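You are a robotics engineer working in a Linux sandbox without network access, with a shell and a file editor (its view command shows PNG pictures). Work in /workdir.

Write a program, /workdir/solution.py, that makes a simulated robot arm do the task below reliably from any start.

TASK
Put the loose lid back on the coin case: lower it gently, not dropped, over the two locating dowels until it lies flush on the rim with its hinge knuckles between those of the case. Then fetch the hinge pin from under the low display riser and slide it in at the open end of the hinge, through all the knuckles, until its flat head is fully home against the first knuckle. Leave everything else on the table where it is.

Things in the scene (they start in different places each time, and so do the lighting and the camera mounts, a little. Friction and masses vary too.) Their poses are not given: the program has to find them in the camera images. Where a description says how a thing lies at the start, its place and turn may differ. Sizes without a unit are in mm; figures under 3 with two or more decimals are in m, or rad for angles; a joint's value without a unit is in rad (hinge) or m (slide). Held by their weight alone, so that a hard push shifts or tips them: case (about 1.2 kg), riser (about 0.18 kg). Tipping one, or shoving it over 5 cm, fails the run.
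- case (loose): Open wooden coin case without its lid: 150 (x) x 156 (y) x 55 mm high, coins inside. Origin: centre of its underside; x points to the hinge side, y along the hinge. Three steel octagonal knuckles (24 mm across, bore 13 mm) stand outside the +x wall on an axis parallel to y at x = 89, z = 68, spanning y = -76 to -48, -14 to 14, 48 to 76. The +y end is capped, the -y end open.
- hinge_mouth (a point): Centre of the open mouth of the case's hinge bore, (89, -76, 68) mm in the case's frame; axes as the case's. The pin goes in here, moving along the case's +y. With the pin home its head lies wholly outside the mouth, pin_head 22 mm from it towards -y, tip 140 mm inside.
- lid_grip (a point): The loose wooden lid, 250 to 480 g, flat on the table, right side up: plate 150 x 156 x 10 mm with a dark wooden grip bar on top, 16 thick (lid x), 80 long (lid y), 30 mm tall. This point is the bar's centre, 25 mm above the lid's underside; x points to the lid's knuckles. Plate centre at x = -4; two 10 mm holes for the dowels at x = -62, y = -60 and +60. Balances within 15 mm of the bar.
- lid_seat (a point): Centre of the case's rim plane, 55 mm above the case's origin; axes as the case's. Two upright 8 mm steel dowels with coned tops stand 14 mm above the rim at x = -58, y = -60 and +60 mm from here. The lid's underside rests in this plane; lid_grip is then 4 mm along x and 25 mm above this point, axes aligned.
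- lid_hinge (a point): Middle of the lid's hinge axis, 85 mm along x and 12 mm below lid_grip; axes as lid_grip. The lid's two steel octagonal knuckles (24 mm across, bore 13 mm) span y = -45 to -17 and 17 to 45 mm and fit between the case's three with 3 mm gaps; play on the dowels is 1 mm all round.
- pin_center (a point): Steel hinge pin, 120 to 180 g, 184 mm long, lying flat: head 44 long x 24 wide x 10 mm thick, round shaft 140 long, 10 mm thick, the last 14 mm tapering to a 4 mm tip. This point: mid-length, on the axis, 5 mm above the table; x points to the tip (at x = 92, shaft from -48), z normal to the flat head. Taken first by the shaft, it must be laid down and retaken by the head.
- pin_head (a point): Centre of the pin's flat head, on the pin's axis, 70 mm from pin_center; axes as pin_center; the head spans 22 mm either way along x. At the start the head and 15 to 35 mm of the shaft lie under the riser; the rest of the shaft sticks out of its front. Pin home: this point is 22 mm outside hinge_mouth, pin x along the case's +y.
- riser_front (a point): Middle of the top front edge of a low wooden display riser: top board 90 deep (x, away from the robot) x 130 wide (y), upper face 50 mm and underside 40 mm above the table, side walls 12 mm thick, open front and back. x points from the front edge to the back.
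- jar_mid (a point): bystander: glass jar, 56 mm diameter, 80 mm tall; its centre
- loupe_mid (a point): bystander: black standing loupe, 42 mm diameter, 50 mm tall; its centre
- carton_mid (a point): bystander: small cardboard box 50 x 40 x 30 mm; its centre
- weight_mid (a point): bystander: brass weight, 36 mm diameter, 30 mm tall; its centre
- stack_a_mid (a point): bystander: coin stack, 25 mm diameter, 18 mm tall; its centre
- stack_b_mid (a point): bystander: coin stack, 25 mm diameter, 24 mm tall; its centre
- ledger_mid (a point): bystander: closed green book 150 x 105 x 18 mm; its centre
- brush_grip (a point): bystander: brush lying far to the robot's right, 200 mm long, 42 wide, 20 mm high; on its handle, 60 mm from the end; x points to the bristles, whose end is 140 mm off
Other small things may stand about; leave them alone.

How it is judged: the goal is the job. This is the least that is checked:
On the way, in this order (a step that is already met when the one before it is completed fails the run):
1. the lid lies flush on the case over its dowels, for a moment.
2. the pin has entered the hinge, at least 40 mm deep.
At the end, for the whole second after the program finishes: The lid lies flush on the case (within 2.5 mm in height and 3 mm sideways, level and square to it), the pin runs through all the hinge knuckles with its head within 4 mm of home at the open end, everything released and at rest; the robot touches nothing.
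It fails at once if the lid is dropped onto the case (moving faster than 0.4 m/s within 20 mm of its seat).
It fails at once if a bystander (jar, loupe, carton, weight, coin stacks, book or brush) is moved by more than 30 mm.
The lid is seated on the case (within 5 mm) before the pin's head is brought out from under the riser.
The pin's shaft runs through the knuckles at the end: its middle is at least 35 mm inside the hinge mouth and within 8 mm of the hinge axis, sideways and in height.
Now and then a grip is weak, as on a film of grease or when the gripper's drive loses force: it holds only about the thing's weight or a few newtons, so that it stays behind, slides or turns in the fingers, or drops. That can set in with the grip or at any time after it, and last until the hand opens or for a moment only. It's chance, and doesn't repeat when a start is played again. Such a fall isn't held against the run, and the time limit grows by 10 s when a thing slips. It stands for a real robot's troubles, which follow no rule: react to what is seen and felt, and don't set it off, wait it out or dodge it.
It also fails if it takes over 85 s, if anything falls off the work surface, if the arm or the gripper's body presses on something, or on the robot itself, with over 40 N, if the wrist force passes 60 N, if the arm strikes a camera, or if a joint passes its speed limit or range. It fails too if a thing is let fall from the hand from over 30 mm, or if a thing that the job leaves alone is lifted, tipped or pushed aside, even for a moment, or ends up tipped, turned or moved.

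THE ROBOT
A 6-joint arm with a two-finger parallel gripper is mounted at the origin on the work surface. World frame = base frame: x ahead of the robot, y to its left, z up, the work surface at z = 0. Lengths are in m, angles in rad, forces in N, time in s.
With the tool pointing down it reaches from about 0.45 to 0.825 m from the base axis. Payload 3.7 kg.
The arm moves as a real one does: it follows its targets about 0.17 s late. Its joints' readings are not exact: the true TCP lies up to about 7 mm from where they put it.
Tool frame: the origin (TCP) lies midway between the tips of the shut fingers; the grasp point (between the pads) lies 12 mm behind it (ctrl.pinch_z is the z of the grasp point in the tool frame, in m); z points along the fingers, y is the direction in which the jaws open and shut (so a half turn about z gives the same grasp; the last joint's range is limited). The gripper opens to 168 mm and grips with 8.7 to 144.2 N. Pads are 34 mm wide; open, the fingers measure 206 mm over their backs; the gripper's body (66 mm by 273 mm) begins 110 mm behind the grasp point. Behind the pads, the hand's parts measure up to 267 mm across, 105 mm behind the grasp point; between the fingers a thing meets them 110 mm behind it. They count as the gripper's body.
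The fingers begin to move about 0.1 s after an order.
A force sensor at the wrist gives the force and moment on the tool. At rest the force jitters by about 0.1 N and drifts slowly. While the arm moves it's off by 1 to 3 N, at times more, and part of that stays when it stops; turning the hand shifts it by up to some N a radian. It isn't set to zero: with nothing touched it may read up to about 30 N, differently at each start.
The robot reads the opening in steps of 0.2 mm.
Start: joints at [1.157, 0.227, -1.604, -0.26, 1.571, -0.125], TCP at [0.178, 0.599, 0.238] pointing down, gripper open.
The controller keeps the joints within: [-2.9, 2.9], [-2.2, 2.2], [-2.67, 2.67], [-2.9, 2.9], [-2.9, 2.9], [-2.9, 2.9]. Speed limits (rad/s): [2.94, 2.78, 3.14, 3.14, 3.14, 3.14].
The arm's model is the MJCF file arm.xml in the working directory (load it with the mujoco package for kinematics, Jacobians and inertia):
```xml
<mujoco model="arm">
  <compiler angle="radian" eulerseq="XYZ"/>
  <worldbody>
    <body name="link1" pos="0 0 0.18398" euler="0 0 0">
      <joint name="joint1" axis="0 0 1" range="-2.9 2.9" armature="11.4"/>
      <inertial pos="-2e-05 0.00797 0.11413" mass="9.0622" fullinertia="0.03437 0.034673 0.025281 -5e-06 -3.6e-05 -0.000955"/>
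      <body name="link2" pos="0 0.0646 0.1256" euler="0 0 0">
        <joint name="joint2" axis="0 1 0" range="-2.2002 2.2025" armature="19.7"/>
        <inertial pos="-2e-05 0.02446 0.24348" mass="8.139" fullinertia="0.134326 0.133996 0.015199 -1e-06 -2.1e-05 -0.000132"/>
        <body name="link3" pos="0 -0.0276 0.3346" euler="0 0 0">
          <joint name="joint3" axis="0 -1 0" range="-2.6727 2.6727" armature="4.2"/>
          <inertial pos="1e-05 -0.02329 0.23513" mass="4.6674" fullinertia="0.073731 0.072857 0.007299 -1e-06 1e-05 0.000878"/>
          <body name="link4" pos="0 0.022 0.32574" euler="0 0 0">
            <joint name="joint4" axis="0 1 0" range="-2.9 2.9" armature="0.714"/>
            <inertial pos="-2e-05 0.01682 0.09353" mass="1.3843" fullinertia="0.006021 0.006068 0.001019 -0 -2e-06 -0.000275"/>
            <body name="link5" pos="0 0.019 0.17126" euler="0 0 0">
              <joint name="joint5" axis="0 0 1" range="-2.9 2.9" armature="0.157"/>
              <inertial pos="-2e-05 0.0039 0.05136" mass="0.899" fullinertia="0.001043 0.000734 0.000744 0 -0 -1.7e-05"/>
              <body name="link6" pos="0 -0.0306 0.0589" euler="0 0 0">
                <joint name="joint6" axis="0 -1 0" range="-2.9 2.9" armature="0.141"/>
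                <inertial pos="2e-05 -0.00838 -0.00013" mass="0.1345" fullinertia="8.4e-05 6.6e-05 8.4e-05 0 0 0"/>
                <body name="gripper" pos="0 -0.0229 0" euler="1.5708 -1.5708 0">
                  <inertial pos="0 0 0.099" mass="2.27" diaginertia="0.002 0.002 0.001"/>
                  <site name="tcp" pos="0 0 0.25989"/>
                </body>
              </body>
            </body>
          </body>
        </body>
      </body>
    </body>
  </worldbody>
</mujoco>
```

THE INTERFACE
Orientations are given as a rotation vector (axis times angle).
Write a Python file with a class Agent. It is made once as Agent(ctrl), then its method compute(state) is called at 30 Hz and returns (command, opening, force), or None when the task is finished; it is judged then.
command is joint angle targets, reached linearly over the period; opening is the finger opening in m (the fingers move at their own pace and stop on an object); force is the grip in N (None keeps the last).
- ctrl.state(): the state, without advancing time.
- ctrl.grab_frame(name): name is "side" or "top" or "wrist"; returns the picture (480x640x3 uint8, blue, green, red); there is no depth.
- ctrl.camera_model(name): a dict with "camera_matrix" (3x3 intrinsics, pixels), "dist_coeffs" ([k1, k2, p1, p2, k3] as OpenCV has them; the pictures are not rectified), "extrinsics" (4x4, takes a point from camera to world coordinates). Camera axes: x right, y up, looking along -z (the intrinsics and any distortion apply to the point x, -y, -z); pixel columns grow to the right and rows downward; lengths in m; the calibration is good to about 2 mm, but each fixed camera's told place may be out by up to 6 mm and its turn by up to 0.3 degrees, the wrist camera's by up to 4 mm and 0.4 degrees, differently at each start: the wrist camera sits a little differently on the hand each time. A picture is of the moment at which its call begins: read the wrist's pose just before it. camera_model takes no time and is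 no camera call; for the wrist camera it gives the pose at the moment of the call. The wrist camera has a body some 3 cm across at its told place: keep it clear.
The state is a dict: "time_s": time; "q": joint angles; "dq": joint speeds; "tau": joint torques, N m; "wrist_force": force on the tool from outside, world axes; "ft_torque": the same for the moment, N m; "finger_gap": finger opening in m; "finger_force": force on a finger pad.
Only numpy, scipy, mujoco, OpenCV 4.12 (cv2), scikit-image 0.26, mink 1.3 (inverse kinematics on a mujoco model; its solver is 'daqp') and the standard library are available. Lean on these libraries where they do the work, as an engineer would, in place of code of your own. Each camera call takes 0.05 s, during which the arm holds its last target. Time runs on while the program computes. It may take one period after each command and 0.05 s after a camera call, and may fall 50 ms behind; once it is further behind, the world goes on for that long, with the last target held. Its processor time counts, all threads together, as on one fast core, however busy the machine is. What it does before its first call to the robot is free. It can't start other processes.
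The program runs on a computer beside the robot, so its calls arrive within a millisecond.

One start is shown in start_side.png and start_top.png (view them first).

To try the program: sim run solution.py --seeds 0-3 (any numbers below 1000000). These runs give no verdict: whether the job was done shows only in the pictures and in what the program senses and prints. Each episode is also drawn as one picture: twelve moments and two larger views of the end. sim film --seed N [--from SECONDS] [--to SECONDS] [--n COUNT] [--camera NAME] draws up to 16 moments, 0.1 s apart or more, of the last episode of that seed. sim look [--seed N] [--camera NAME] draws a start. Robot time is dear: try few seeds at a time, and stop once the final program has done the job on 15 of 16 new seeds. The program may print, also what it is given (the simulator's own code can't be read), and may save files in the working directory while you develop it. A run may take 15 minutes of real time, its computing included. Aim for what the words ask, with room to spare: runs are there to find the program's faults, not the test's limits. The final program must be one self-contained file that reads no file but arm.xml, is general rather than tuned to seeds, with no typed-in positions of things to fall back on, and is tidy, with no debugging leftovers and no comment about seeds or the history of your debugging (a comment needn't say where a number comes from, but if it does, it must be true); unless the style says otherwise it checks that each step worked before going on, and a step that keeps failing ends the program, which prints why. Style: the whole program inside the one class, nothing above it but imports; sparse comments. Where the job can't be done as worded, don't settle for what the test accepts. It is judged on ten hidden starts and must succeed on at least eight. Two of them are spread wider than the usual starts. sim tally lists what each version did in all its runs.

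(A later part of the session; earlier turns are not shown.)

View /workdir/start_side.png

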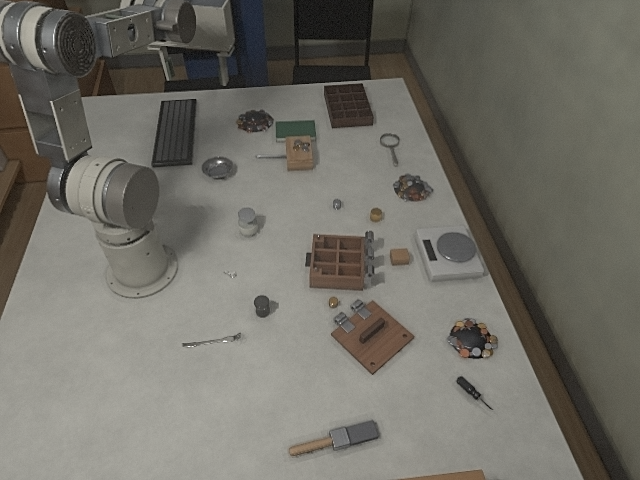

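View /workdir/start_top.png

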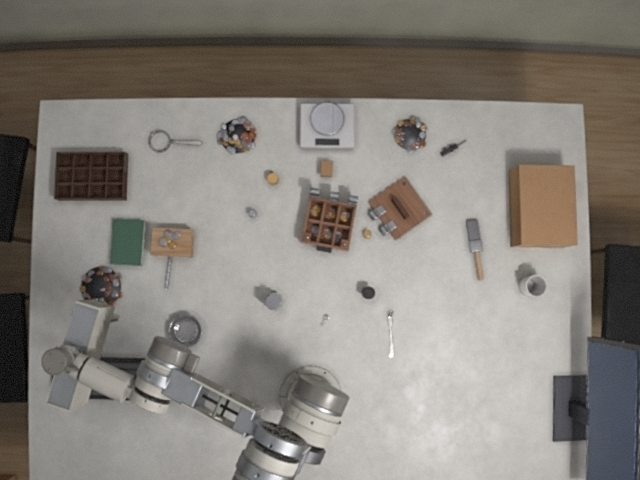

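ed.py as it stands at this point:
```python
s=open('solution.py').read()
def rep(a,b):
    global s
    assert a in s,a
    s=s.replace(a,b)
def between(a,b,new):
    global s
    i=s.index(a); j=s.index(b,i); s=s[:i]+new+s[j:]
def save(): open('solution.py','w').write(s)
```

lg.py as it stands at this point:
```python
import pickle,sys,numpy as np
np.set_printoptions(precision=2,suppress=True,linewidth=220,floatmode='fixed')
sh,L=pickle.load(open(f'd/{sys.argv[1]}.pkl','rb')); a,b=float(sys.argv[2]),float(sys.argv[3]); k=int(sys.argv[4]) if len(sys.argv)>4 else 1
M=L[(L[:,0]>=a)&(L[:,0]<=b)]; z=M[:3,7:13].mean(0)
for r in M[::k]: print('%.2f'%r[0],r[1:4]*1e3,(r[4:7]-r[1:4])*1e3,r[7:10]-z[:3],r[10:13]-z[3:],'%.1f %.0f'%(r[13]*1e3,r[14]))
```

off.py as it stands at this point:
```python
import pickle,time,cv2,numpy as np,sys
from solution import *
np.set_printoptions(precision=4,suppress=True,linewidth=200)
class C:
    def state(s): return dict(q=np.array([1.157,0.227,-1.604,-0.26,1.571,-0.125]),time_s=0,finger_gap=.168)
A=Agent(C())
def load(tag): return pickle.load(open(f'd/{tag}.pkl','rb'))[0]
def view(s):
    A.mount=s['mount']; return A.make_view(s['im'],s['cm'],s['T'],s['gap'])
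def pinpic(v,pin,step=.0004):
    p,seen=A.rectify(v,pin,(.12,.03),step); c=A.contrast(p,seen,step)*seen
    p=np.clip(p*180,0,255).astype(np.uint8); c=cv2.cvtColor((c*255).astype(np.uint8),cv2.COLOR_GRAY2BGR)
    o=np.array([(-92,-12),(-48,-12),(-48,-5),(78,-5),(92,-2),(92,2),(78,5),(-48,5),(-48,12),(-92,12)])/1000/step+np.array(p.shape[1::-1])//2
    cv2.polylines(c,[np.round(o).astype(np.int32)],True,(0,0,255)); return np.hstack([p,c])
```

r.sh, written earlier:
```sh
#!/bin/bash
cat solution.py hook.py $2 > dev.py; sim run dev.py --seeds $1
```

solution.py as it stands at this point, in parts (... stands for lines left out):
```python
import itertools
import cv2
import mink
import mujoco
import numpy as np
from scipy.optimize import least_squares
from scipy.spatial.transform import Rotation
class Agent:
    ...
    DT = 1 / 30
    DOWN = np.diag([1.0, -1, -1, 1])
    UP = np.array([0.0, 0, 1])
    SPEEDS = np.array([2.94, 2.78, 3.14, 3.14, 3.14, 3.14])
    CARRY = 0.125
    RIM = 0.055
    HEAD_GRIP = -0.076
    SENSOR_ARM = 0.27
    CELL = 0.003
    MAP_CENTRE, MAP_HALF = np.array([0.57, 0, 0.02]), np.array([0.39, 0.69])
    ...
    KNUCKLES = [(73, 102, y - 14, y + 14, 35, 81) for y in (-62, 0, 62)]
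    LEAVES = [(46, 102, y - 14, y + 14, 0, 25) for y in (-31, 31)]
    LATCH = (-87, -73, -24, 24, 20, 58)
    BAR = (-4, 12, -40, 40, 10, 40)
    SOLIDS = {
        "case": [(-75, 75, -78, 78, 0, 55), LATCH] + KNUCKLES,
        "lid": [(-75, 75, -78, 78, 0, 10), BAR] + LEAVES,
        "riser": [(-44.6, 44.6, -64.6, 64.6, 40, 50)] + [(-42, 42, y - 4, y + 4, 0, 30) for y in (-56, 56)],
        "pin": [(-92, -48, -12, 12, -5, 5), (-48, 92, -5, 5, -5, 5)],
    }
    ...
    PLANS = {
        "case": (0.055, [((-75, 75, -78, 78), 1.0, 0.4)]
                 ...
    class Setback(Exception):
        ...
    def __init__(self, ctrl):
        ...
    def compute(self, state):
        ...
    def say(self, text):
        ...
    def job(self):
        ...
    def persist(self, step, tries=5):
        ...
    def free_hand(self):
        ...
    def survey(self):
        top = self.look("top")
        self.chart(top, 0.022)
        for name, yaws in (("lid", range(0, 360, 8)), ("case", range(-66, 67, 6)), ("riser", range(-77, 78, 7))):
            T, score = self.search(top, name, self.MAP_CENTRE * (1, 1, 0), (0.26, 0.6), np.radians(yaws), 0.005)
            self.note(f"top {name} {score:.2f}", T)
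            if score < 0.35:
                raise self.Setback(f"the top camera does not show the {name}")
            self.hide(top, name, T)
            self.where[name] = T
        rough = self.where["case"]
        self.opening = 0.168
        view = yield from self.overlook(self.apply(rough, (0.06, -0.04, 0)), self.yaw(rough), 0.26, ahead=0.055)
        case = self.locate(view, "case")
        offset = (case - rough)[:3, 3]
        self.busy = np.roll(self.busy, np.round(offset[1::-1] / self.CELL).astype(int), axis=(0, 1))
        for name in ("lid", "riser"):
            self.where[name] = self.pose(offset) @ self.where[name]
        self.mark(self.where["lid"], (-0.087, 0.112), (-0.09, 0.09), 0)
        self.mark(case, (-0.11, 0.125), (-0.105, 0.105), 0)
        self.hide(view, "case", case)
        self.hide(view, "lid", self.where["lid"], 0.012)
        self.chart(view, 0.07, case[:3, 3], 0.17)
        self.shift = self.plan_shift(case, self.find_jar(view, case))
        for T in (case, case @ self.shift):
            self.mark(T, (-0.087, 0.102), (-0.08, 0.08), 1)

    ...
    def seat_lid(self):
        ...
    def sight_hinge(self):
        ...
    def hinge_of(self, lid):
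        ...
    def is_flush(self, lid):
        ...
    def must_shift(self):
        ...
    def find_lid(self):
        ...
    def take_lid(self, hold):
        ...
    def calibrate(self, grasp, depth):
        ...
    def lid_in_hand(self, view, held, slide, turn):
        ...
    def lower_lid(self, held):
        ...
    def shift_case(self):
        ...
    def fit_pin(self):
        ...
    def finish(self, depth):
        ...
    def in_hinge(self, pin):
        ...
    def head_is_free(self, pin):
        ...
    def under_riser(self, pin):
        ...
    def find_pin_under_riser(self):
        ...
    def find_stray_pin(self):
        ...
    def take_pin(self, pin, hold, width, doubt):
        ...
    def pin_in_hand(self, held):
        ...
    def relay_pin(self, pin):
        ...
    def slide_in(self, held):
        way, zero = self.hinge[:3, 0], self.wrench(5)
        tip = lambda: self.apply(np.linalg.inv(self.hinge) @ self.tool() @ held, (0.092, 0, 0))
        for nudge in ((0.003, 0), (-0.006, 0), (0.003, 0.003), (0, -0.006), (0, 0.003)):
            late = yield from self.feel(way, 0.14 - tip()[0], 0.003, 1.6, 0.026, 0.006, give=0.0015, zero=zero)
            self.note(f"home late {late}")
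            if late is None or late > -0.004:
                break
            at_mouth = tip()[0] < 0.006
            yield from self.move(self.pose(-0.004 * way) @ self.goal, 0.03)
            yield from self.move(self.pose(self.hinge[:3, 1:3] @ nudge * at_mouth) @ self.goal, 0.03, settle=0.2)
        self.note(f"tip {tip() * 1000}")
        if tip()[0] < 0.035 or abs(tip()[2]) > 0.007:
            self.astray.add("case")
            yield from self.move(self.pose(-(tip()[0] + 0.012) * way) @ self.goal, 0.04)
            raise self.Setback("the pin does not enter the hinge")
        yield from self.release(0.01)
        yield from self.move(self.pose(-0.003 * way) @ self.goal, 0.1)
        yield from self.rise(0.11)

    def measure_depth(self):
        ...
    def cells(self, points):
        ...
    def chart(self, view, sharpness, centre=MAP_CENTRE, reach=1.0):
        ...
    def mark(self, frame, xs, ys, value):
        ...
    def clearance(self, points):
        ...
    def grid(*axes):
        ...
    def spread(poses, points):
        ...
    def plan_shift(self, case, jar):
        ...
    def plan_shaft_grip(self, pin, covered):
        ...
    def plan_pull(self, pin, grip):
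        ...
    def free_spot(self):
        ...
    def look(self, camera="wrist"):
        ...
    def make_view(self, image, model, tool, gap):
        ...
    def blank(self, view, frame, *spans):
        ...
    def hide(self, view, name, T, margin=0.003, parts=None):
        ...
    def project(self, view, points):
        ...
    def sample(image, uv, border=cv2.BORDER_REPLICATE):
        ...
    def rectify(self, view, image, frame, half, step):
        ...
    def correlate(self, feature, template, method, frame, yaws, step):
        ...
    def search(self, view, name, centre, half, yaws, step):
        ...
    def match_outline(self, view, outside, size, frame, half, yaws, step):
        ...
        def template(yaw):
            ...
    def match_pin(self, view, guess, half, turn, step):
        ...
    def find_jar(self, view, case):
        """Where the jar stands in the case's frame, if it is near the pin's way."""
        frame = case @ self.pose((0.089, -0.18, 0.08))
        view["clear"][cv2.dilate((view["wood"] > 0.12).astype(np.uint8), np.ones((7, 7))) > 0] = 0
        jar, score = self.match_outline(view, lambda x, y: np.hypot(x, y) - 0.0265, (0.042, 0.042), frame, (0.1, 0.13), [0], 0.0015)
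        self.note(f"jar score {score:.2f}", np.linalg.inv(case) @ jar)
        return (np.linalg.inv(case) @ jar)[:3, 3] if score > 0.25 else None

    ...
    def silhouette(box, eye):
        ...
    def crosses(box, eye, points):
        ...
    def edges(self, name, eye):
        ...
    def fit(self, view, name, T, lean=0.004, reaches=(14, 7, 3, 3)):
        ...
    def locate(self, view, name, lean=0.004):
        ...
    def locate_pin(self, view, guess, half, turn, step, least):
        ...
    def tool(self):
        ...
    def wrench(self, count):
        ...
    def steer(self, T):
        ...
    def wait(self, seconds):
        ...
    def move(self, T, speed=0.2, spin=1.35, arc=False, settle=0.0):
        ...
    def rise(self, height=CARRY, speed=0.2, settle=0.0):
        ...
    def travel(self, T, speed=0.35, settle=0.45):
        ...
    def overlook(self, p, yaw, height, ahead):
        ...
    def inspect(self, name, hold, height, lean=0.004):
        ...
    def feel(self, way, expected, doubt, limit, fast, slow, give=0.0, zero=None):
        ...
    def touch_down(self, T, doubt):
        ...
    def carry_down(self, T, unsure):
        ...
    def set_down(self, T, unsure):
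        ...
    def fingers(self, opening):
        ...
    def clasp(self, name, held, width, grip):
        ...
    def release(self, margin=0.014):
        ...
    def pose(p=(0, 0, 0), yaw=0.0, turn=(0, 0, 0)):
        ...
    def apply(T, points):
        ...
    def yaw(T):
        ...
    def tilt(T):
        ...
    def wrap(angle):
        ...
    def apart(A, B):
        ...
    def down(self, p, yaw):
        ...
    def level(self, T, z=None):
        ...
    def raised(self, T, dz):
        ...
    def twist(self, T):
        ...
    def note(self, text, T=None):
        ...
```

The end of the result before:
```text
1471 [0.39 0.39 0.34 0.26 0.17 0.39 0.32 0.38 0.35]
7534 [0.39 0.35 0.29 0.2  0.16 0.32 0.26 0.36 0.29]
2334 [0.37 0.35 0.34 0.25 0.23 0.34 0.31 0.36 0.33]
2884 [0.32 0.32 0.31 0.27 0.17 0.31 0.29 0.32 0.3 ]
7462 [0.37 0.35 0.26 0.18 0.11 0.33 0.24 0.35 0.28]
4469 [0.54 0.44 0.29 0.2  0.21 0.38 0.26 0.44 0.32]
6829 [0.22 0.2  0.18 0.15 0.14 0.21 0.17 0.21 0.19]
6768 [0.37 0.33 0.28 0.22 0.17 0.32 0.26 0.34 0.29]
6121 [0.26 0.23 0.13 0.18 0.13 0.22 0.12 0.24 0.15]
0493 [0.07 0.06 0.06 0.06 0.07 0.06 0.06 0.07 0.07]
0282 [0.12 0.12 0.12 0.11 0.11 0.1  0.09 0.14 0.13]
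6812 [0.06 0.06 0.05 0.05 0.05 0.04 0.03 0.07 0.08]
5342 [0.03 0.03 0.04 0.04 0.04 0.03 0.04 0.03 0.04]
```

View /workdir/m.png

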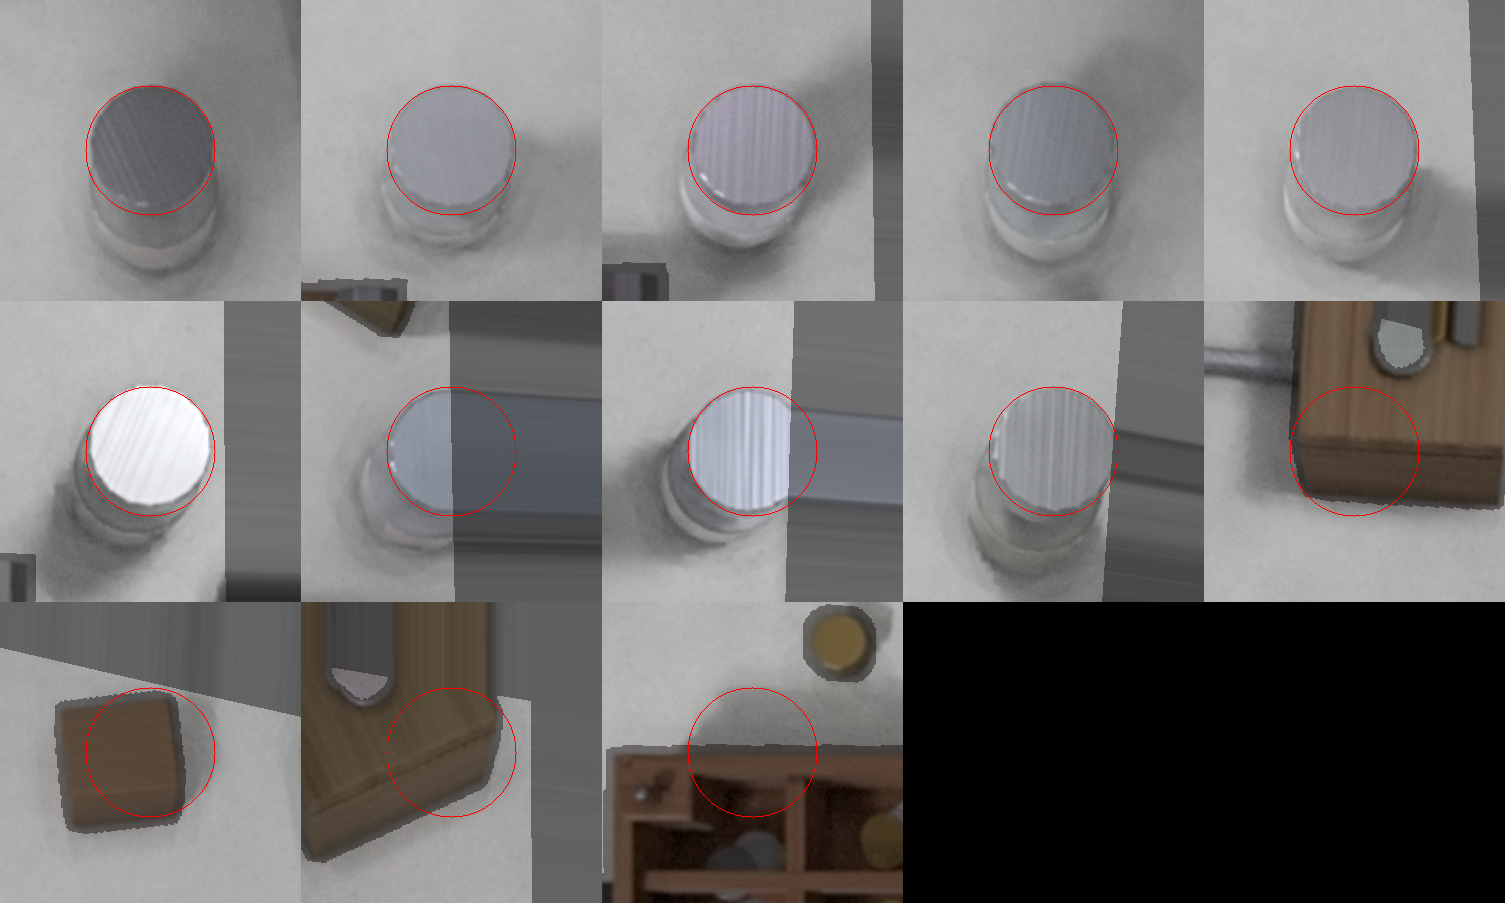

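```bash
cd /workdir; python - <<'E'
from ed import *
rep("np.hypot(x, y) - 0.0265, (0.042, 0.042)","np.hypot(x, y) - 0.024, (0.04, 0.04)")
rep("if score > 0.25 else None","if score > 0.2 else None")
rep("""        view["clear"][cv2.dilate((view["wood"] > 0.12).astype(np.uint8), np.ones((7, 7))) > 0] = 0
""","""        unlike = (view["wood"] > 0.12) | (view["shades"][..., 0] < -1.05)
        view["clear"][cv2.dilate(unlike.astype(np.uint8), np.ones((7, 7))) > 0] = 0
""")
rep("(0.06, -0.04, 0)","(0.075, -0.04, 0)")
rep("self.release(0.01)","self.release(0.008)")
save()
E
cat > f.sh <<'E'
grep -vE "top (lid|case|riser)|flush|drawn|gap 0|the lid is seated|  printed"
E
chmod +x f.sh; ./r.sh 5,29,38,48 | ./f.sh
```

```text
seed 5: ran (65.78 s, 1.69 s of it while the program computed)
  peaks (forces smoothed over 0.04 s; joint_speed as a share of its limit): {'wrist_N': 21.74, 'joint_speed': 0.77}
    TAG 9815
      3.3 s     case 0.86  [609.9 -59.4  -7.8] [ 0.03  0.03 -5.83]
      3.3 s     jar score 0.07  [  51.5 -241.5   80. ] [ 0.  0. -0.]
      5.2 s     case 1.00  [605.2 -60.4  -6.9] [-0.11  0.13 -5.81]
      6.7 s     lid 0.85  [522.4 241.8  -6.7] [ 0.2   0.25 64.53]
     10.0 s     touch late -0.0034342644601254024
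     10.5 s     mount  [ 0.  -1.6 -2.5] [ 0.    0.   -0.32]
     11.7 s     held 0.90  [-0.   0.1 -1.1] [0.17 0.72 0.16]
     13.4 s     held 0.73  [ 0.1  0.1 -0.8] [0.12 1.   0.2 ]
     13.4 s     hover 1.00  [0.4 0.3 0.2] [ 0.01 -0.    0.07]
     17.4 s     seat late -0.0015315993054057855
     19.2 s     lid 0.87  [607.5 -61.8  51.2] [ 0.03  0.21 -5.35]
     22.3 s     lid 0.83  [609.4 -54.9  51.2] [ 0.12  0.26 -5.41]
     24.0 s     riser 1.00  [ 636.3 -262.6   -4.8] [ 0.05  0.02 -4.53]
     24.0 s     pin 0.26  [ 580.8 -255.2    0.2] [  0.    0.  172.2]
     25.1 s     pin 0.26  [ 582.9 -254.5    0.2] [  0.    0.  172.2]
     28.2 s     touch late -0.0011814260782553807
     28.7 s     pull [-0.0956  0.      0.    ] cost 0.000
     30.4 s     pin held 0.19 [ 5. -1.  0.]  [ 5. -1.  0.] [0. 0. 0.]
     30.4 s  trying again: the pin has slipped in the fingers
     34.1 s     stray pin 0.43  [ 482.8 -246.4    1.4] [  0.    0.  172.2]
     34.1 s     stray pin 0.36  [ 487.5 -249.6   66.2] [  0.    0.  172.2]
     34.1 s     pin 0.44  [ 481.1 -247.7    1.4] [  0.    0.  172.2]
     36.4 s     pin 0.33  [ 482.7 -251.     1.4] [  0.    0.  172.2]
     39.7 s     touch late -0.00023089620597871452
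     41.2 s     spot [ 0.525  -0.28    1.4763] room 0.060
     42.6 s     pin held 0.16 [ 0. -0.  0.]  [ 0. -0.  0.] [-0.  0.  0.]
     46.1 s     laid late 0.0001542560075822319
     49.7 s     pin 0.45  [ 525.7 -274.1    1.3] [ 0.    0.   84.57]
     52.4 s     touch late -0.00019827861602719765
     54.7 s     pin held 0.30 [ 2. -0. -0.]  [2. 0. 0.] [-0.  0.  0.]
     55.7 s     pin held 0.21 [-0.9895 -2.3486 -0.    ]  [-1. -2. -0.] [0.   0.   3.44]
     62.5 s     home late 0.00048023314627371194
     62.5 s     tip [141.3929  -0.0362  -0.0327]
     64.4 s     lid 0.84  [609.  -55.1  51.3] [ 0.27  0.   -5.3 ]
     64.4 s     depth 0.09  [141.  -0.  -1.] [0. 0. 0.]
     64.4 s  the pin is home
seed 29: ran (69.68 s, 1.72 s of it while the program computed)
  peaks (forces smoothed over 0.04 s; joint_speed as a share of its limit): {'wrist_N': 25.87, 'joint_speed': 0.79}
    TAG 9850
      3.2 s     case 1.00  [ 403.2 -102.9   -4.1] [-0.06  0.13 -5.81]
      3.2 s     jar score 0.04  [143. -93.  80.] [ 0.  0. -0.]
      5.0 s     case 1.00  [ 406.3 -104.3   -3.4] [-0.03  0.29 -5.72]
      8.4 s     lid 0.91  [ 629.6 -232.2   -3.2] [  0.23  -0.18 143.41]
     12.8 s     touch late 0.000500368077659144
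     13.3 s     mount  [ 0.  -1.2  1.3] [0.   0.   0.35]
     14.5 s     held 0.89  [-0.4  0.1 -1. ] [ 0.18 -0.95 -0.04]
     17.9 s     held 0.79  [-0.5 -0.2 -0.7] [ 0.01 -0.93 -0.13]
     17.9 s     hover 1.00  [0.6 0.  0.2] [-0.05 -0.02 -0.11]
     21.5 s     seat late -0.0023455847332145216
     23.3 s     lid 0.88  [ 405.8 -104.2   52.2] [ 0.29  0.12 -6.1 ]
     24.4 s     lid 0.87  [ 407.  -103.    52.9] [ 0.1  -0.18 -6.08]
     26.4 s     riser 1.00  [600.8 223.5  -5.3] [ 0.04  0.05 17.05]
     26.4 s     pin 0.22  [539.2 207.7  -0.3] [   0.      0.   -153.13]
     27.5 s     pin 0.21  [524.9 200.5  -0.3] [   0.      0.   -154.09]
     30.4 s     touch late -0.002037392988551115
     30.9 s     pull [-0.07    0.05   -0.3665] cost 0.110
     32.6 s     pin held 0.17 [-8. -1. -0.]  [-8. -1. -0.] [0. 0. 0.]
     32.6 s  trying again: the pin has slipped in the fingers
     36.3 s     stray pin 0.33  [460.8 219.7   1.7] [   0.      0.   -175.09]
     36.3 s     stray pin 0.26  [457.7 227.   67.9] [   0.      0.   -175.09]
     36.3 s     pin 0.39  [459.4 219.6   1.7] [   0.      0.   -173.56]
     38.5 s     pin 0.26  [465.2 221.3   1.7] [   0.      0.   -173.56]
     41.9 s     touch late -0.00011164177566286987
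     42.4 s     pull [-0.0194  0.      0.    ] cost 0.000
     43.5 s     pin held 0.11 [ 0.0188 -0.1251  0.    ]  [ 0. -2.  0.] [ 0.    0.   -1.15]
     44.4 s     spot [ 0.45   -0.325   1.4648] room 0.064
     46.9 s     pin held 0.15 [-0.9812 -0.8749  0.    ]  [-1.  1.  0.] [0.   0.   1.15]
     50.4 s     laid late 0.00019797878145377812
     54.0 s     pin 0.44  [ 449.7 -328.1    1.5] [ 0.   0.  83.9]
     56.8 s     touch late -0.00012344458373674677
     58.8 s     pin held 0.34 [2. 1. 0.]  [2. 1. 0.] [ 0.  0. -0.]
     59.8 s     pin held 0.33 [ 2.  0. -0.]  [2. 0. 0.] [-0.  0. -0.]
     66.4 s     home late -0.0006620796704541743
     66.4 s     tip [140.1239  -0.196   -0.0051]
     68.3 s     lid 0.87  [ 406.2 -103.1   52.5] [ 0.18 -0.09 -5.93]
     68.3 s     depth 0.11  [139.5   1.   -1. ] [ 0.  0. -0.]
     68.3 s  the pin is home
seed 38: ran (86.12 s, 5.22 s of it while the program computed)
  peaks (forces smoothed over 0.04 s; joint_speed as a share of its limit): {'wrist_N': 19.11, 'joint_speed': 0.78}
    TAG 4279
      3.1 s     case 1.00  [517.5   7.7  -4.8] [0.06 0.17 2.21]
      3.1 s     jar score 0.12  [ 153.5 -103.5   80. ] [0. 0. 0.]
      4.8 s     case 1.00  [522.6   7.   -3.9] [-0.01  0.15  2.2 ]
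      8.0 s     lid 0.91  [601.5 246.4  -3.6] [  -0.09   -0.23 -161.88]
     12.2 s     touch late 1.0227211516743162e-05
     12.7 s     mount  [ 0.  -1.4  0.3] [ 0.    0.   -0.17]
     13.9 s     held 0.92  [-0.2 -0.1 -0.4] [-0.1  -0.98  0.07]
     17.0 s     held 0.70  [ 0.1 -0.1  0.1] [0.14 0.22 0.01]
     17.0 s     hover 1.00  [ 0.1  0.1 -0.1] [ 0.01  0.   -0.05]
     20.6 s     seat late -0.0015595175371105954
     22.4 s     lid 0.88  [521.5   6.8  51. ] [-0.81  0.16  2.35]
     23.5 s     lid 0.81  [522.6   8.3  51.6] [0.21 0.16 2.34]
     25.6 s     riser 1.00  [ 556.5 -301.9   -4. ] [  0.14   0.   -33.05]
     25.6 s     pin 0.22  [ 495.7 -267.7    1. ] [  0.     0.   142.04]
     26.7 s     pin 0.21  [ 500.7 -267.8    1. ] [  0.     0.   143.95]
     29.9 s     touch late -0.0008096995401845122
     30.4 s     pull [-0.0804 -0.075   0.4189] cost 0.169
     32.2 s     pin held 0.21 [-1. -1.  0.]  [-1. -1.  0.] [0. 0. 0.]
     33.1 s     spot [ 0.405  -0.34    1.6117] room 0.064
     34.2 s     pin held 0.28 [-1. -1.  0.]  [-1. -1.  0.] [ 0.  0. -0.]
     36.1 s     laid late -0.008585976508570736
     39.8 s     pin 0.38  [ 400.7 -342.9    9.6] [ 0.    0.   92.34]
     43.6 s     touch late None
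     43.6 s  trying again: the fingertips did not find the surface
     46.7 s     stray pin 0.38  [ 405.7 -342.7    9.6] [ 0.    0.   92.34]
     46.7 s     stray pin 0.30  [ 410.5 -337.5   66.6] [ 0.    0.   92.34]
     46.7 s     pin 0.37  [ 405.6 -341.2    9.6] [ 0.    0.   90.81]
     50.1 s     pin 0.38  [ 401.7 -343.2    9.6] [ 0.    0.   93.67]
     53.9 s     touch late None
     53.9 s  trying again: the fingertips did not find the surface
     57.0 s     stray pin 0.37  [ 406.5 -340.4    9.6] [ 0.    0.   90.82]
     57.0 s     stray pin 0.29  [ 411.2 -335.1   66.6] [ 0.    0.   90.82]
     57.0 s     pin 0.39  [ 406.5 -341.9    9.6] [ 0.    0.   90.82]
     60.4 s     pin 0.38  [ 401.5 -343.     9.6] [ 0.    0.   93.68]
     64.3 s     touch late None
     64.3 s  trying again: the fingertips did not find the surface
     67.3 s     stray pin 0.37  [ 406.5 -342.7    9.6] [ 0.    0.   90.82]
     67.3 s     stray pin 0.29  [ 411.  -334.8   66.6] [ 0.    0.   90.82]
     67.3 s     pin 0.39  [ 406.5 -341.2    9.6] [ 0.    0.   90.82]
     70.7 s     pin 0.39  [ 401.5 -343.2    9.6] [ 0.    0.   93.69]
     74.5 s     touch late None
     74.5 s  trying again: the fingertips did not find the surface
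     77.6 s     stray pin 0.37  [ 406.3 -340.4    9.6] [ 0.    0.   90.83]
     77.6 s     stray pin 0.29  [ 411.  -335.1   66.6] [ 0.    0.   90.83]
     77.6 s     pin 0.39  [ 406.4 -341.9    9.6] [ 0.    0.   90.83]
     81.0 s     pin 0.38  [ 401.4 -343.     9.6] [ 0.    0.   92.74]
     84.8 s     touch late None
     84.8 s  giving up: the fingertips did not find the surface
seed 48: ran (54.55 s, 0.5 s of it while the program computed)
  peaks (forces smoothed over 0.04 s; joint_speed as a share of its limit): {'wrist_N': 27.62, 'joint_speed': 0.77}
    TAG 2537
      3.1 s     case 0.99  [620.1  50.4  -7.5] [0.02 0.22 3.63]
      3.1 s     jar score 0.11  [  72.5 -183.    80. ] [0. 0. 0.]
      4.9 s     case 1.00  [614.   52.6  -6.7] [0.02 0.08 3.65]
      6.4 s     lid 0.98  [451.1 302.7  -6.1] [ -0.27   0.23 -31.98]
      9.8 s     touch late -0.0027966787648908004
     10.3 s     mount  [ 0.   2.  -2.7] [ 0.    0.   -0.03]
     11.6 s     held 0.91  [-0.1 -0.  -0.3] [-0.22 -0.98  0.03]
     13.6 s     held 0.88  [-0.1 -0.5 -0.2] [-0.15 -0.65 -0.02]
     13.6 s     hover 1.00  [-0.  -0.2  0.1] [-0.01  0.   -0.11]
     17.4 s     seat late -0.0010920686772087837
     19.2 s     lid 0.86  [616.9  53.5  52. ] [-0.18 -0.01  3.71]
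     20.4 s     lid 0.83  [617.8  54.5  52. ] [0.14 0.29 3.7 ]
     22.3 s     riser 1.00  [ 562.9 -340.1   -3.9] [  0.05  -0.03 -33.69]
     22.3 s     pin 0.29  [ 500.  -314.4    1.1] [  0.     0.   149.59]
     23.4 s     pin 0.28  [ 497.1 -311.5    1.1] [  0.     0.   149.59]
     26.7 s     touch late -0.0004775771268548251
     27.2 s     pull [-0.079  0.     0.   ] cost 0.000
     28.8 s     pin held 0.18 [ 1.  0. -0.]  [1. 0. 0.] [-0.  0. -0.]
     29.6 s     spot [0.465  0.035  1.6354] room 0.066
     31.1 s     pin held 0.29 [-0. -0.  0.]  [-0. -0.  0.] [ 0.  0. -0.]
     34.3 s     laid late -0.0008654040418280551
     38.0 s     pin 0.45  [465.4  44.1   2.2] [ 0.   0.  93.7]
     40.8 s     touch late 9.95264720812794e-06
     43.6 s     pin held 0.34 [2. 0. 0.]  [2. 0. 0.] [-0.  0. -0.]
     44.6 s     pin held 0.30 [ 2. -0. -0.]  [2. 0. 0.] [-0.  0.  0.]
     51.2 s     home late -0.000395010820227637
     51.2 s     tip [139.7943   0.0028  -0.1668]
     53.2 s     lid 0.89  [618.1  54.9  54.2] [ 0.36 -0.19  3.8 ]
     53.2 s     depth 0.11  [139.   1.  -1.] [ 0.  0. -0.]
     53.2 s  the pin is home
4 run
```

```bash
cd /workdir; python lg.py 4279 34.9 36.4 1; python - <<'E'
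from off import *
for t in ('9815','9850','2537','4279'):
    L=pickle.load(open(f'd/{t}.pkl','rb'))[1]; F=L[:,7:10]; from scipy.ndimage import median_filter
    d=np.linalg.norm(F-median_filter(F,(45,1)),axis=1); pk=[(round(L[i,0],1),round(d[i])) for i in range(5,len(d)-5) if d[i]>10 and d[i]==d[i-5:i+6].max()]; print(t,[(float(a),b) for a,b in pk])
o=[]
S=load('2537'); o+=[S[-1]['im'],[s for s in S if abs(s['t']-20.4)<.1][0]['im']]
S=load('9815'); o+=[S[-2]['im']]
S=load('9850'); o+=[s['im'] for s in S if round(s['t'],1) in (26.4,32.6)]
S=load('4279'); o+=[s['im'] for s in S if round(s['t'],1) in (25.6,32.2,34.2,39.8)]
cv2.imwrite('m.png',np.vstack([np.hstack(o[i:i+3]) for i in (0,3,6)]))
E
```

View /workdir/m.png

```text
34.92 [ 404.01 -315.80   57.74] [-1.70  1.75  0.05] [ 0.47  0.16 -0.42] [0.01 0.00 0.00] 8.5 100
34.95 [ 404.01 -315.80   57.74] [-1.66  1.70 -1.25] [-0.23 -0.18 -0.14] [ 0.02 -0.00 -0.00] 8.5 100
34.98 [ 404.01 -315.80   57.74] [-1.30  1.31 -1.38] [-0.24  0.03  0.55] [-0.03 -0.00 -0.00] 8.5 100
35.02 [ 404.05 -315.84   57.30] [-0.76  0.74 -0.32] [ 0.54 -0.10  2.14] [-0.06 -0.07  0.01] 8.5 100
35.05 [ 404.05 -315.84   56.41] [-0.20  0.13  1.39] [ 0.85 -0.14  2.22] [-0.09 -0.09  0.01] 8.5 100
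35.08 [ 404.04 -315.82   55.07] [ 0.27 -0.37  3.48] [ 0.40 -0.02  1.85] [-0.07 -0.06  0.02] 8.5 100
35.12 [ 404.04 -315.82   53.30] [ 0.62 -0.74  5.85] [0.86 0.11 2.87] [-0.04 -0.05  0.02] 8.5 100
35.15 [ 404.04 -315.82   51.07] [ 0.88 -1.01  8.38] [0.64 0.20 2.71] [-0.07 -0.04  0.01] 8.5 100
35.18 [ 404.04 -315.82   48.41] [ 1.13 -1.23 11.13] [0.23 0.75 3.14] [-0.04 -0.05  0.02] 8.5 100
35.22 [ 404.04 -315.82   45.30] [ 1.34 -1.44 13.96] [-0.40  0.54  3.07] [-0.03 -0.04  0.01] 8.5 100
35.25 [ 404.04 -315.82   41.96] [ 1.50 -1.60 16.49] [-0.34  0.13  3.23] [-0.05 -0.04  0.02] 8.5 100
35.28 [ 404.04 -315.82   38.63] [ 1.57 -1.67 18.40] [-0.18 -0.01  3.46] [-0.05 -0.04  0.02] 8.5 100
35.32 [ 404.04 -315.82   35.30] [ 1.54 -1.64 19.67] [-0.30  0.38  3.48] [-0.04 -0.05  0.01] 8.5 100
35.35 [ 404.04 -315.82   31.96] [ 1.42 -1.52 20.34] [0.50 0.72 4.10] [-0.01 -0.06 -0.01] 8.5 100
35.38 [ 404.04 -315.82   28.63] [ 1.21 -1.29 20.48] [-0.08 -0.58  3.05] [-0.04 -0.06  0.00] 8.5 100
35.42 [ 404.04 -315.82   25.38] [ 0.92 -0.98 20.17] [0.65 0.11 3.30] [-0.04 -0.04 -0.00] 8.5 100
35.45 [ 404.04 -315.82   22.50] [ 0.62 -0.66 19.33] [ 0.63 -0.23  2.35] [-0.03 -0.04  0.01] 8.5 100
35.48 [ 404.04 -315.82   19.96] [ 0.36 -0.39 18.17] [ 0.19 -0.27  1.59] [-0.03 -0.03  0.01] 8.5 100
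35.52 [ 404.04 -315.82   17.72] [ 0.17 -0.18 16.79] [ 0.27 -0.89  1.73] [-0.05 -0.03  0.01] 8.5 100
35.55 [ 404.04 -315.82   15.74] [ 0.01 -0.02 15.25] [-0.21 -0.29  2.27] [-0.03 -0.04  0.03] 8.5 100
35.58 [ 404.04 -315.82   13.99] [-0.14  0.14 13.63] [-0.47 -0.05  2.48] [-0.05 -0.04  0.02] 8.5 100
35.62 [ 404.04 -315.82   12.44] [-0.30  0.31 11.99] [0.37 0.53 2.27] [-0.03 -0.04  0.01] 8.5 100
35.65 [ 404.04 -315.82   11.08] [-0.44  0.46 10.43] [-0.47  0.45  2.26] [-0.02 -0.05  0.01] 8.5 100
35.68 [ 404.04 -315.82    9.87] [-0.54  0.57  9.02] [-0.01  0.64  1.70] [-0.04 -0.04  0.01] 8.5 100
35.72 [ 404.07 -315.85    8.81] [-0.62  0.65  7.82] [0.04 0.07 2.24] [-0.04 -0.03  0.02] 8.5 100
35.75 [ 404.09 -315.88    7.87] [-0.64  0.67  6.84] [0.28 0.71 2.03] [-0.03 -0.03  0.01] 8.5 100
35.78 [ 404.12 -315.91    7.03] [-0.59  0.62  6.07] [ 0.25 -0.04  1.43] [-0.06 -0.06  0.01] 8.5 100
35.82 [ 404.14 -315.93    6.30] [-0.50  0.53  5.48] [ 0.15 -0.59  1.95] [-0.03 -0.04  0.01] 8.5 100
35.85 [ 404.15 -315.94    5.65] [-0.38  0.40  5.01] [ 0.19 -0.36  2.02] [-0.02 -0.04 -0.00] 8.5 100
35.88 [ 404.15 -315.95    5.08] [-0.25  0.26  4.62] [0.42 0.42 2.40] [-0.05 -0.06  0.02] 8.5 100
35.92 [ 404.15 -315.95    4.57] [-0.11  0.12  4.29] [0.08 0.58 1.89] [-0.05 -0.05  0.01] 8.5 100
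35.95 [ 404.15 -315.94    4.12] [ 0.01 -0.01  3.98] [0.35 0.16 2.08] [-0.03 -0.05  0.00] 8.5 100
35.98 [ 404.13 -315.93    3.73] [ 0.10 -0.11  3.67] [0.36 0.39 2.69] [-0.06 -0.03 -0.00] 8.5 100
36.02 [ 404.12 -315.91    3.38] [ 0.22 -0.25  3.43] [0.34 0.58 4.28] [-0.16  0.01 -0.00] 8.5 100
36.05 [ 404.12 -315.91    7.33] [ 0.35 -0.38 -1.00] [-0.07  0.60  5.86] [-0.25  0.02 -0.03] 8.5 100
36.08 [ 404.12 -315.91    6.33] [ 0.46 -0.51 -0.43] [-0.39  0.88  7.09] [-0.34  0.04 -0.03] 8.5 100
36.12 [ 404.12 -315.91    6.33] [ 0.51 -0.56 -0.83] [-0.04  0.66  7.89] [-0.46 -0.05 -0.02] 8.5 100
36.15 [ 404.12 -315.91    6.33] [ 0.40 -0.48 -1.07] [-0.30 -0.50  6.41] [-0.93 -0.06  0.02] 8.5 100
36.18 [ 404.12 -315.91    6.33] [ 0.40 -0.47 -0.91] [ 0.32 -0.74  6.91] [-0.91 -0.10  0.04] 8.5 100
36.22 [ 404.12 -315.91    6.33] [ 0.38 -0.44 -0.61] [-0.10 -0.69  6.31] [-0.76 -0.10  0.02] 8.5 100
36.25 [ 404.12 -315.91    6.33] [ 0.33 -0.36 -0.33] [0.44 0.12 3.67] [-0.12 -0.07  0.01] 10.4 0
36.28 [ 404.12 -315.91    6.33] [ 0.24 -0.27 -0.10] [ 0.03 -0.06  3.43] [-0.14 -0.05 -0.00] 13.9 0
36.32 [ 404.12 -315.91    6.33] [ 0.21 -0.23  0.09] [0.14 0.07 3.17] [-0.14 -0.04  0.01] 17.9 0
36.35 [ 404.12 -315.91    6.33] [ 0.21 -0.23  0.23] [ 0.22 -0.03  3.50] [-0.14 -0.06  0.01] 20.3 0
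36.38 [ 404.12 -315.91    6.33] [ 0.20 -0.22  0.29] [ 0.24 -0.16  3.53] [-0.14 -0.06  0.00] 21.4 0
9815 [(17.4, 11), (28.2, 22), (39.7, 25), (52.4, 18)]
9850 [(21.5, 16), (30.4, 29), (41.9, 26), (56.8, 22)]
2537 [(17.4, 13), (26.7, 26), (40.8, 32)]
4279 [(20.6, 11), (29.8, 22)]
```

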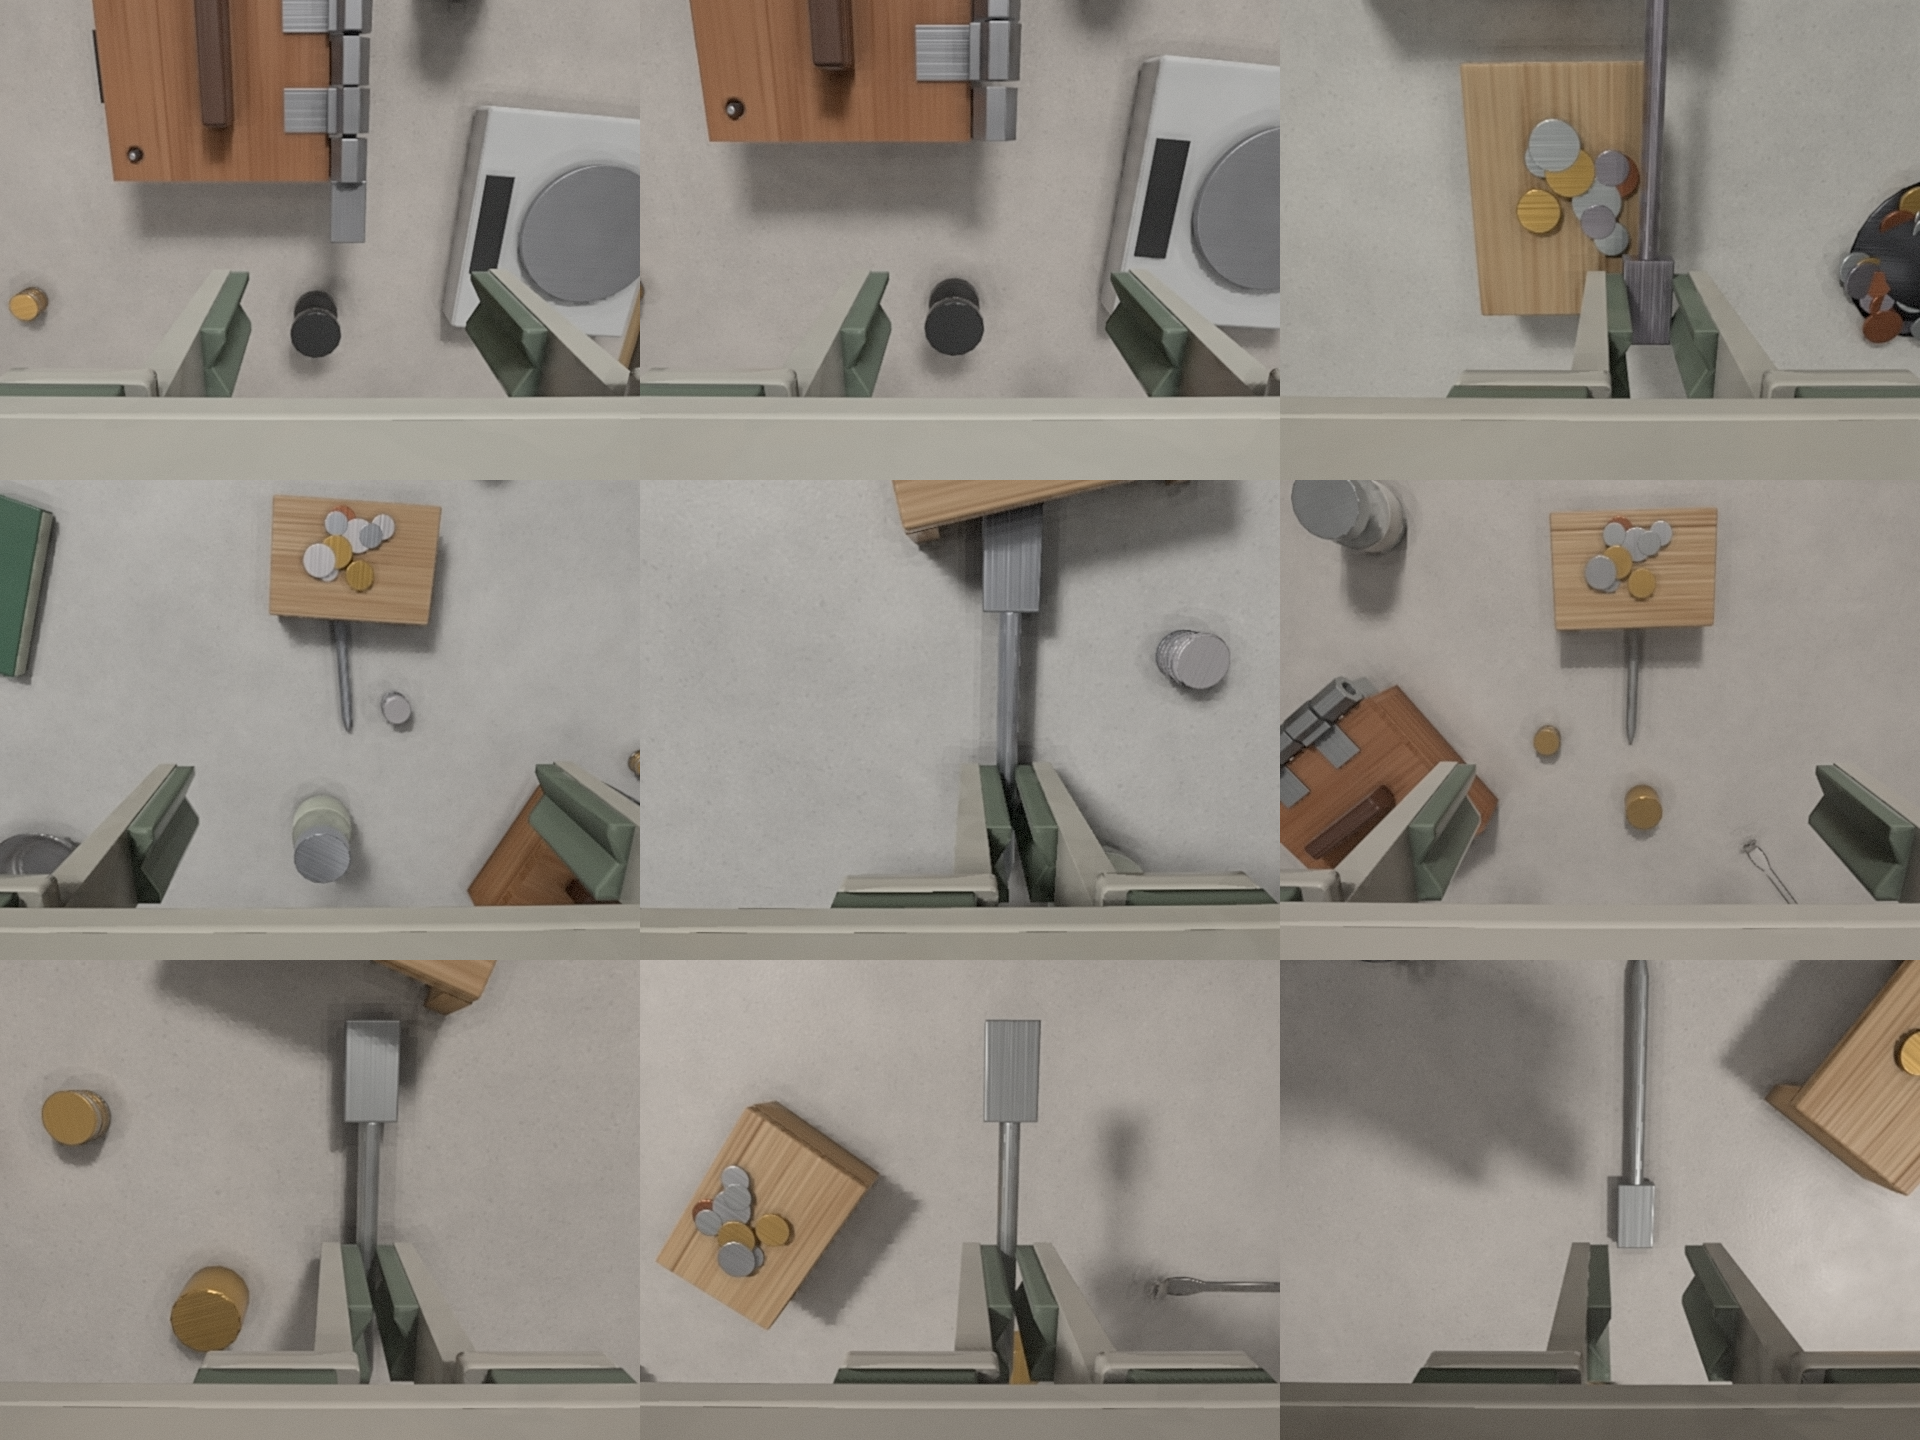

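```bash
cd /workdir; python lg.py 4279 30.3 32.4 2; python - <<'E'
from off import *
S=load('4279'); o=[]
for s in S:
    if round(s['t'],1) in (25.6,32.2,46.7):
        v=view(s); r=S[-1]['known']['riser']; p,_=A.rectify(v,v['image'],r@A.pose((-.15,0,.03)),(.15,.15),.0006); o.append(np.clip(p*180,0,255).astype(np.uint8))
b=S[-1]['busy']; x,y=np.meshgrid(*[np.arange(-250,251)*.0006]*2); uv=A.cells(A.apply(r,np.dstack([x-.15,y,0*x]))); o.append(cv2.cvtColor(A.sample(b*255,uv),cv2.COLOR_GRAY2BGR))
cv2.imwrite('m.png',np.hstack(o))
E
```

View /workdir/m.png

```text
30.32 [ 481.34 -253.70   -1.92] [-0.16  0.13 -0.36] [0.04 0.02 0.09] [-0.01 -0.00  0.00] 8.7 100
30.38 [ 481.34 -253.70   -1.41] [-0.18  0.14 -0.84] [-0.02 -0.01 -0.04] [ 0.00  0.01 -0.00] 8.7 100
30.45 [ 481.34 -253.70    1.20] [-0.17  0.13 -3.39] [0.11 0.11 0.14] [-0.01 -0.02  0.00] 9.1 43
30.52 [ 481.34 -253.70    5.78] [-0.31  0.24 -7.85] [ 0.13  0.10 -0.37] [-0.04 -0.05 -0.01] 9.3 37
30.58 [ 481.34 -253.70   10.83] [ -0.73   0.54 -12.10] [ 0.73  0.34 -0.83] [-0.03 -0.02 -0.00] 9.3 36
30.65 [ 481.34 -253.70   14.56] [ -1.07   0.79 -13.30] [ 1.06  0.14 -1.59] [-0.03 -0.03 -0.01] 9.3 36
30.72 [ 481.34 -253.70   16.00] [ -0.98   0.73 -10.30] [ 0.96  0.17 -0.06] [-0.02 -0.01 -0.01] 9.3 36
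30.78 [ 481.31 -253.71   16.08] [-0.35  0.29 -5.10] [ 0.18  0.74 -0.54] [ 0.03  0.06 -0.01] 8.5 100
30.85 [ 480.74 -253.81   16.08] [ 1.21 -0.34 -0.67] [ 0.35 -0.09  1.53] [ 0.01  0.01 -0.00] 8.5 100
30.92 [ 478.82 -254.15   16.08] [ 3.56 -0.31  1.32] [ 0.28 -0.00  1.16] [-0.02 -0.02  0.00] 8.5 100
30.98 [ 475.07 -254.81   16.08] [6.95 0.58 1.23] [ 0.53  0.12 -0.94] [0.04 0.01 0.00] 8.5 100
31.05 [ 469.30 -255.82   16.08] [11.45  1.80  0.48] [ 1.09 -0.67 -0.03] [ 0.01 -0.12  0.01] 8.5 100
31.12 [ 461.58 -257.18   16.08] [15.97  3.38 -0.71] [ 0.90  0.50 -0.86] [ 0.07 -0.08 -0.00] 8.5 100
31.18 [ 452.18 -258.83   16.08] [20.77  4.58 -1.26] [ 0.31  0.60 -0.29] [ 0.04 -0.06  0.02] 8.5 100
31.25 [ 441.51 -260.70   16.08] [25.35  5.39 -1.29] [1.13 0.23 0.47] [ 0.03 -0.10  0.02] 8.5 100
31.32 [ 430.10 -262.71   16.08] [29.04  5.92 -1.13] [ 0.72 -0.10 -0.39] [ 0.03 -0.07  0.04] 8.5 100
31.38 [ 418.55 -264.74   16.08] [31.31  6.19 -0.99] [ 0.82  1.16 -0.59] [ 0.01 -0.04  0.07] 8.5 100
31.45 [ 407.44 -266.69   16.08] [31.96  6.18 -0.86] [-0.24 -0.11 -0.16] [ 0.01 -0.01  0.09] 8.5 100
31.52 [ 397.34 -268.47   16.08] [30.96  5.86 -0.73] [ 0.00  0.30 -0.09] [0.01 0.05 0.12] 8.5 100
31.58 [ 388.74 -269.98   16.08] [28.39  5.26 -0.59] [ 1.28 -0.98 -1.55] [-0.02  0.06  0.13] 8.5 100
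31.65 [ 381.97 -271.17   16.08] [24.48  4.42 -0.45] [-0.13 -0.98  0.50] [-0.03  0.11  0.17] 8.5 100
31.72 [ 377.22 -272.00   16.08] [19.56  3.42 -0.33] [-1.07 -1.03  0.96] [-0.04  0.15  0.20] 8.5 100
31.78 [ 374.42 -272.50   16.08] [14.13  2.33 -0.23] [-1.31 -0.99 -1.62] [-0.06  0.17  0.22] 8.5 100
31.85 [ 373.25 -272.70   16.08] [ 8.85  1.32 -0.16] [-0.74  0.16 -0.76] [-0.05  0.19  0.25] 8.5 100
31.92 [ 373.07 -272.73   16.08] [ 4.49  0.52 -0.12] [-1.07 -0.00  0.03] [-0.07  0.17  0.26] 8.5 100
31.98 [ 373.07 -272.73   16.08] [ 1.81  0.02 -0.09] [-0.71  0.06  0.50] [-0.06  0.17  0.25] 8.5 100
32.05 [ 373.07 -272.73   16.08] [ 0.68 -0.14 -0.08] [-0.73 -0.17  0.06] [-0.05  0.10  0.25] 8.5 100
32.12 [ 373.07 -272.73   16.08] [ 0.34 -0.02 -0.16] [ 0.13  0.19 -0.18] [-0.03  0.07  0.26] 8.5 100
32.18 [ 373.07 -272.73   16.08] [ 0.21  0.12 -0.25] [ 0.10 -0.07 -0.07] [-0.03  0.06  0.27] 8.5 100
32.30 [ 373.07 -272.73   16.63] [ 0.10  0.23 -0.87] [ 0.50 -0.12 -0.14] [-0.03  0.06  0.25] 8.5 100
32.37 [ 373.07 -272.73   19.94] [ 0.09  0.24 -4.12] [ 0.30 -0.07 -0.46] [-0.02  0.06  0.25] 8.5 100
```

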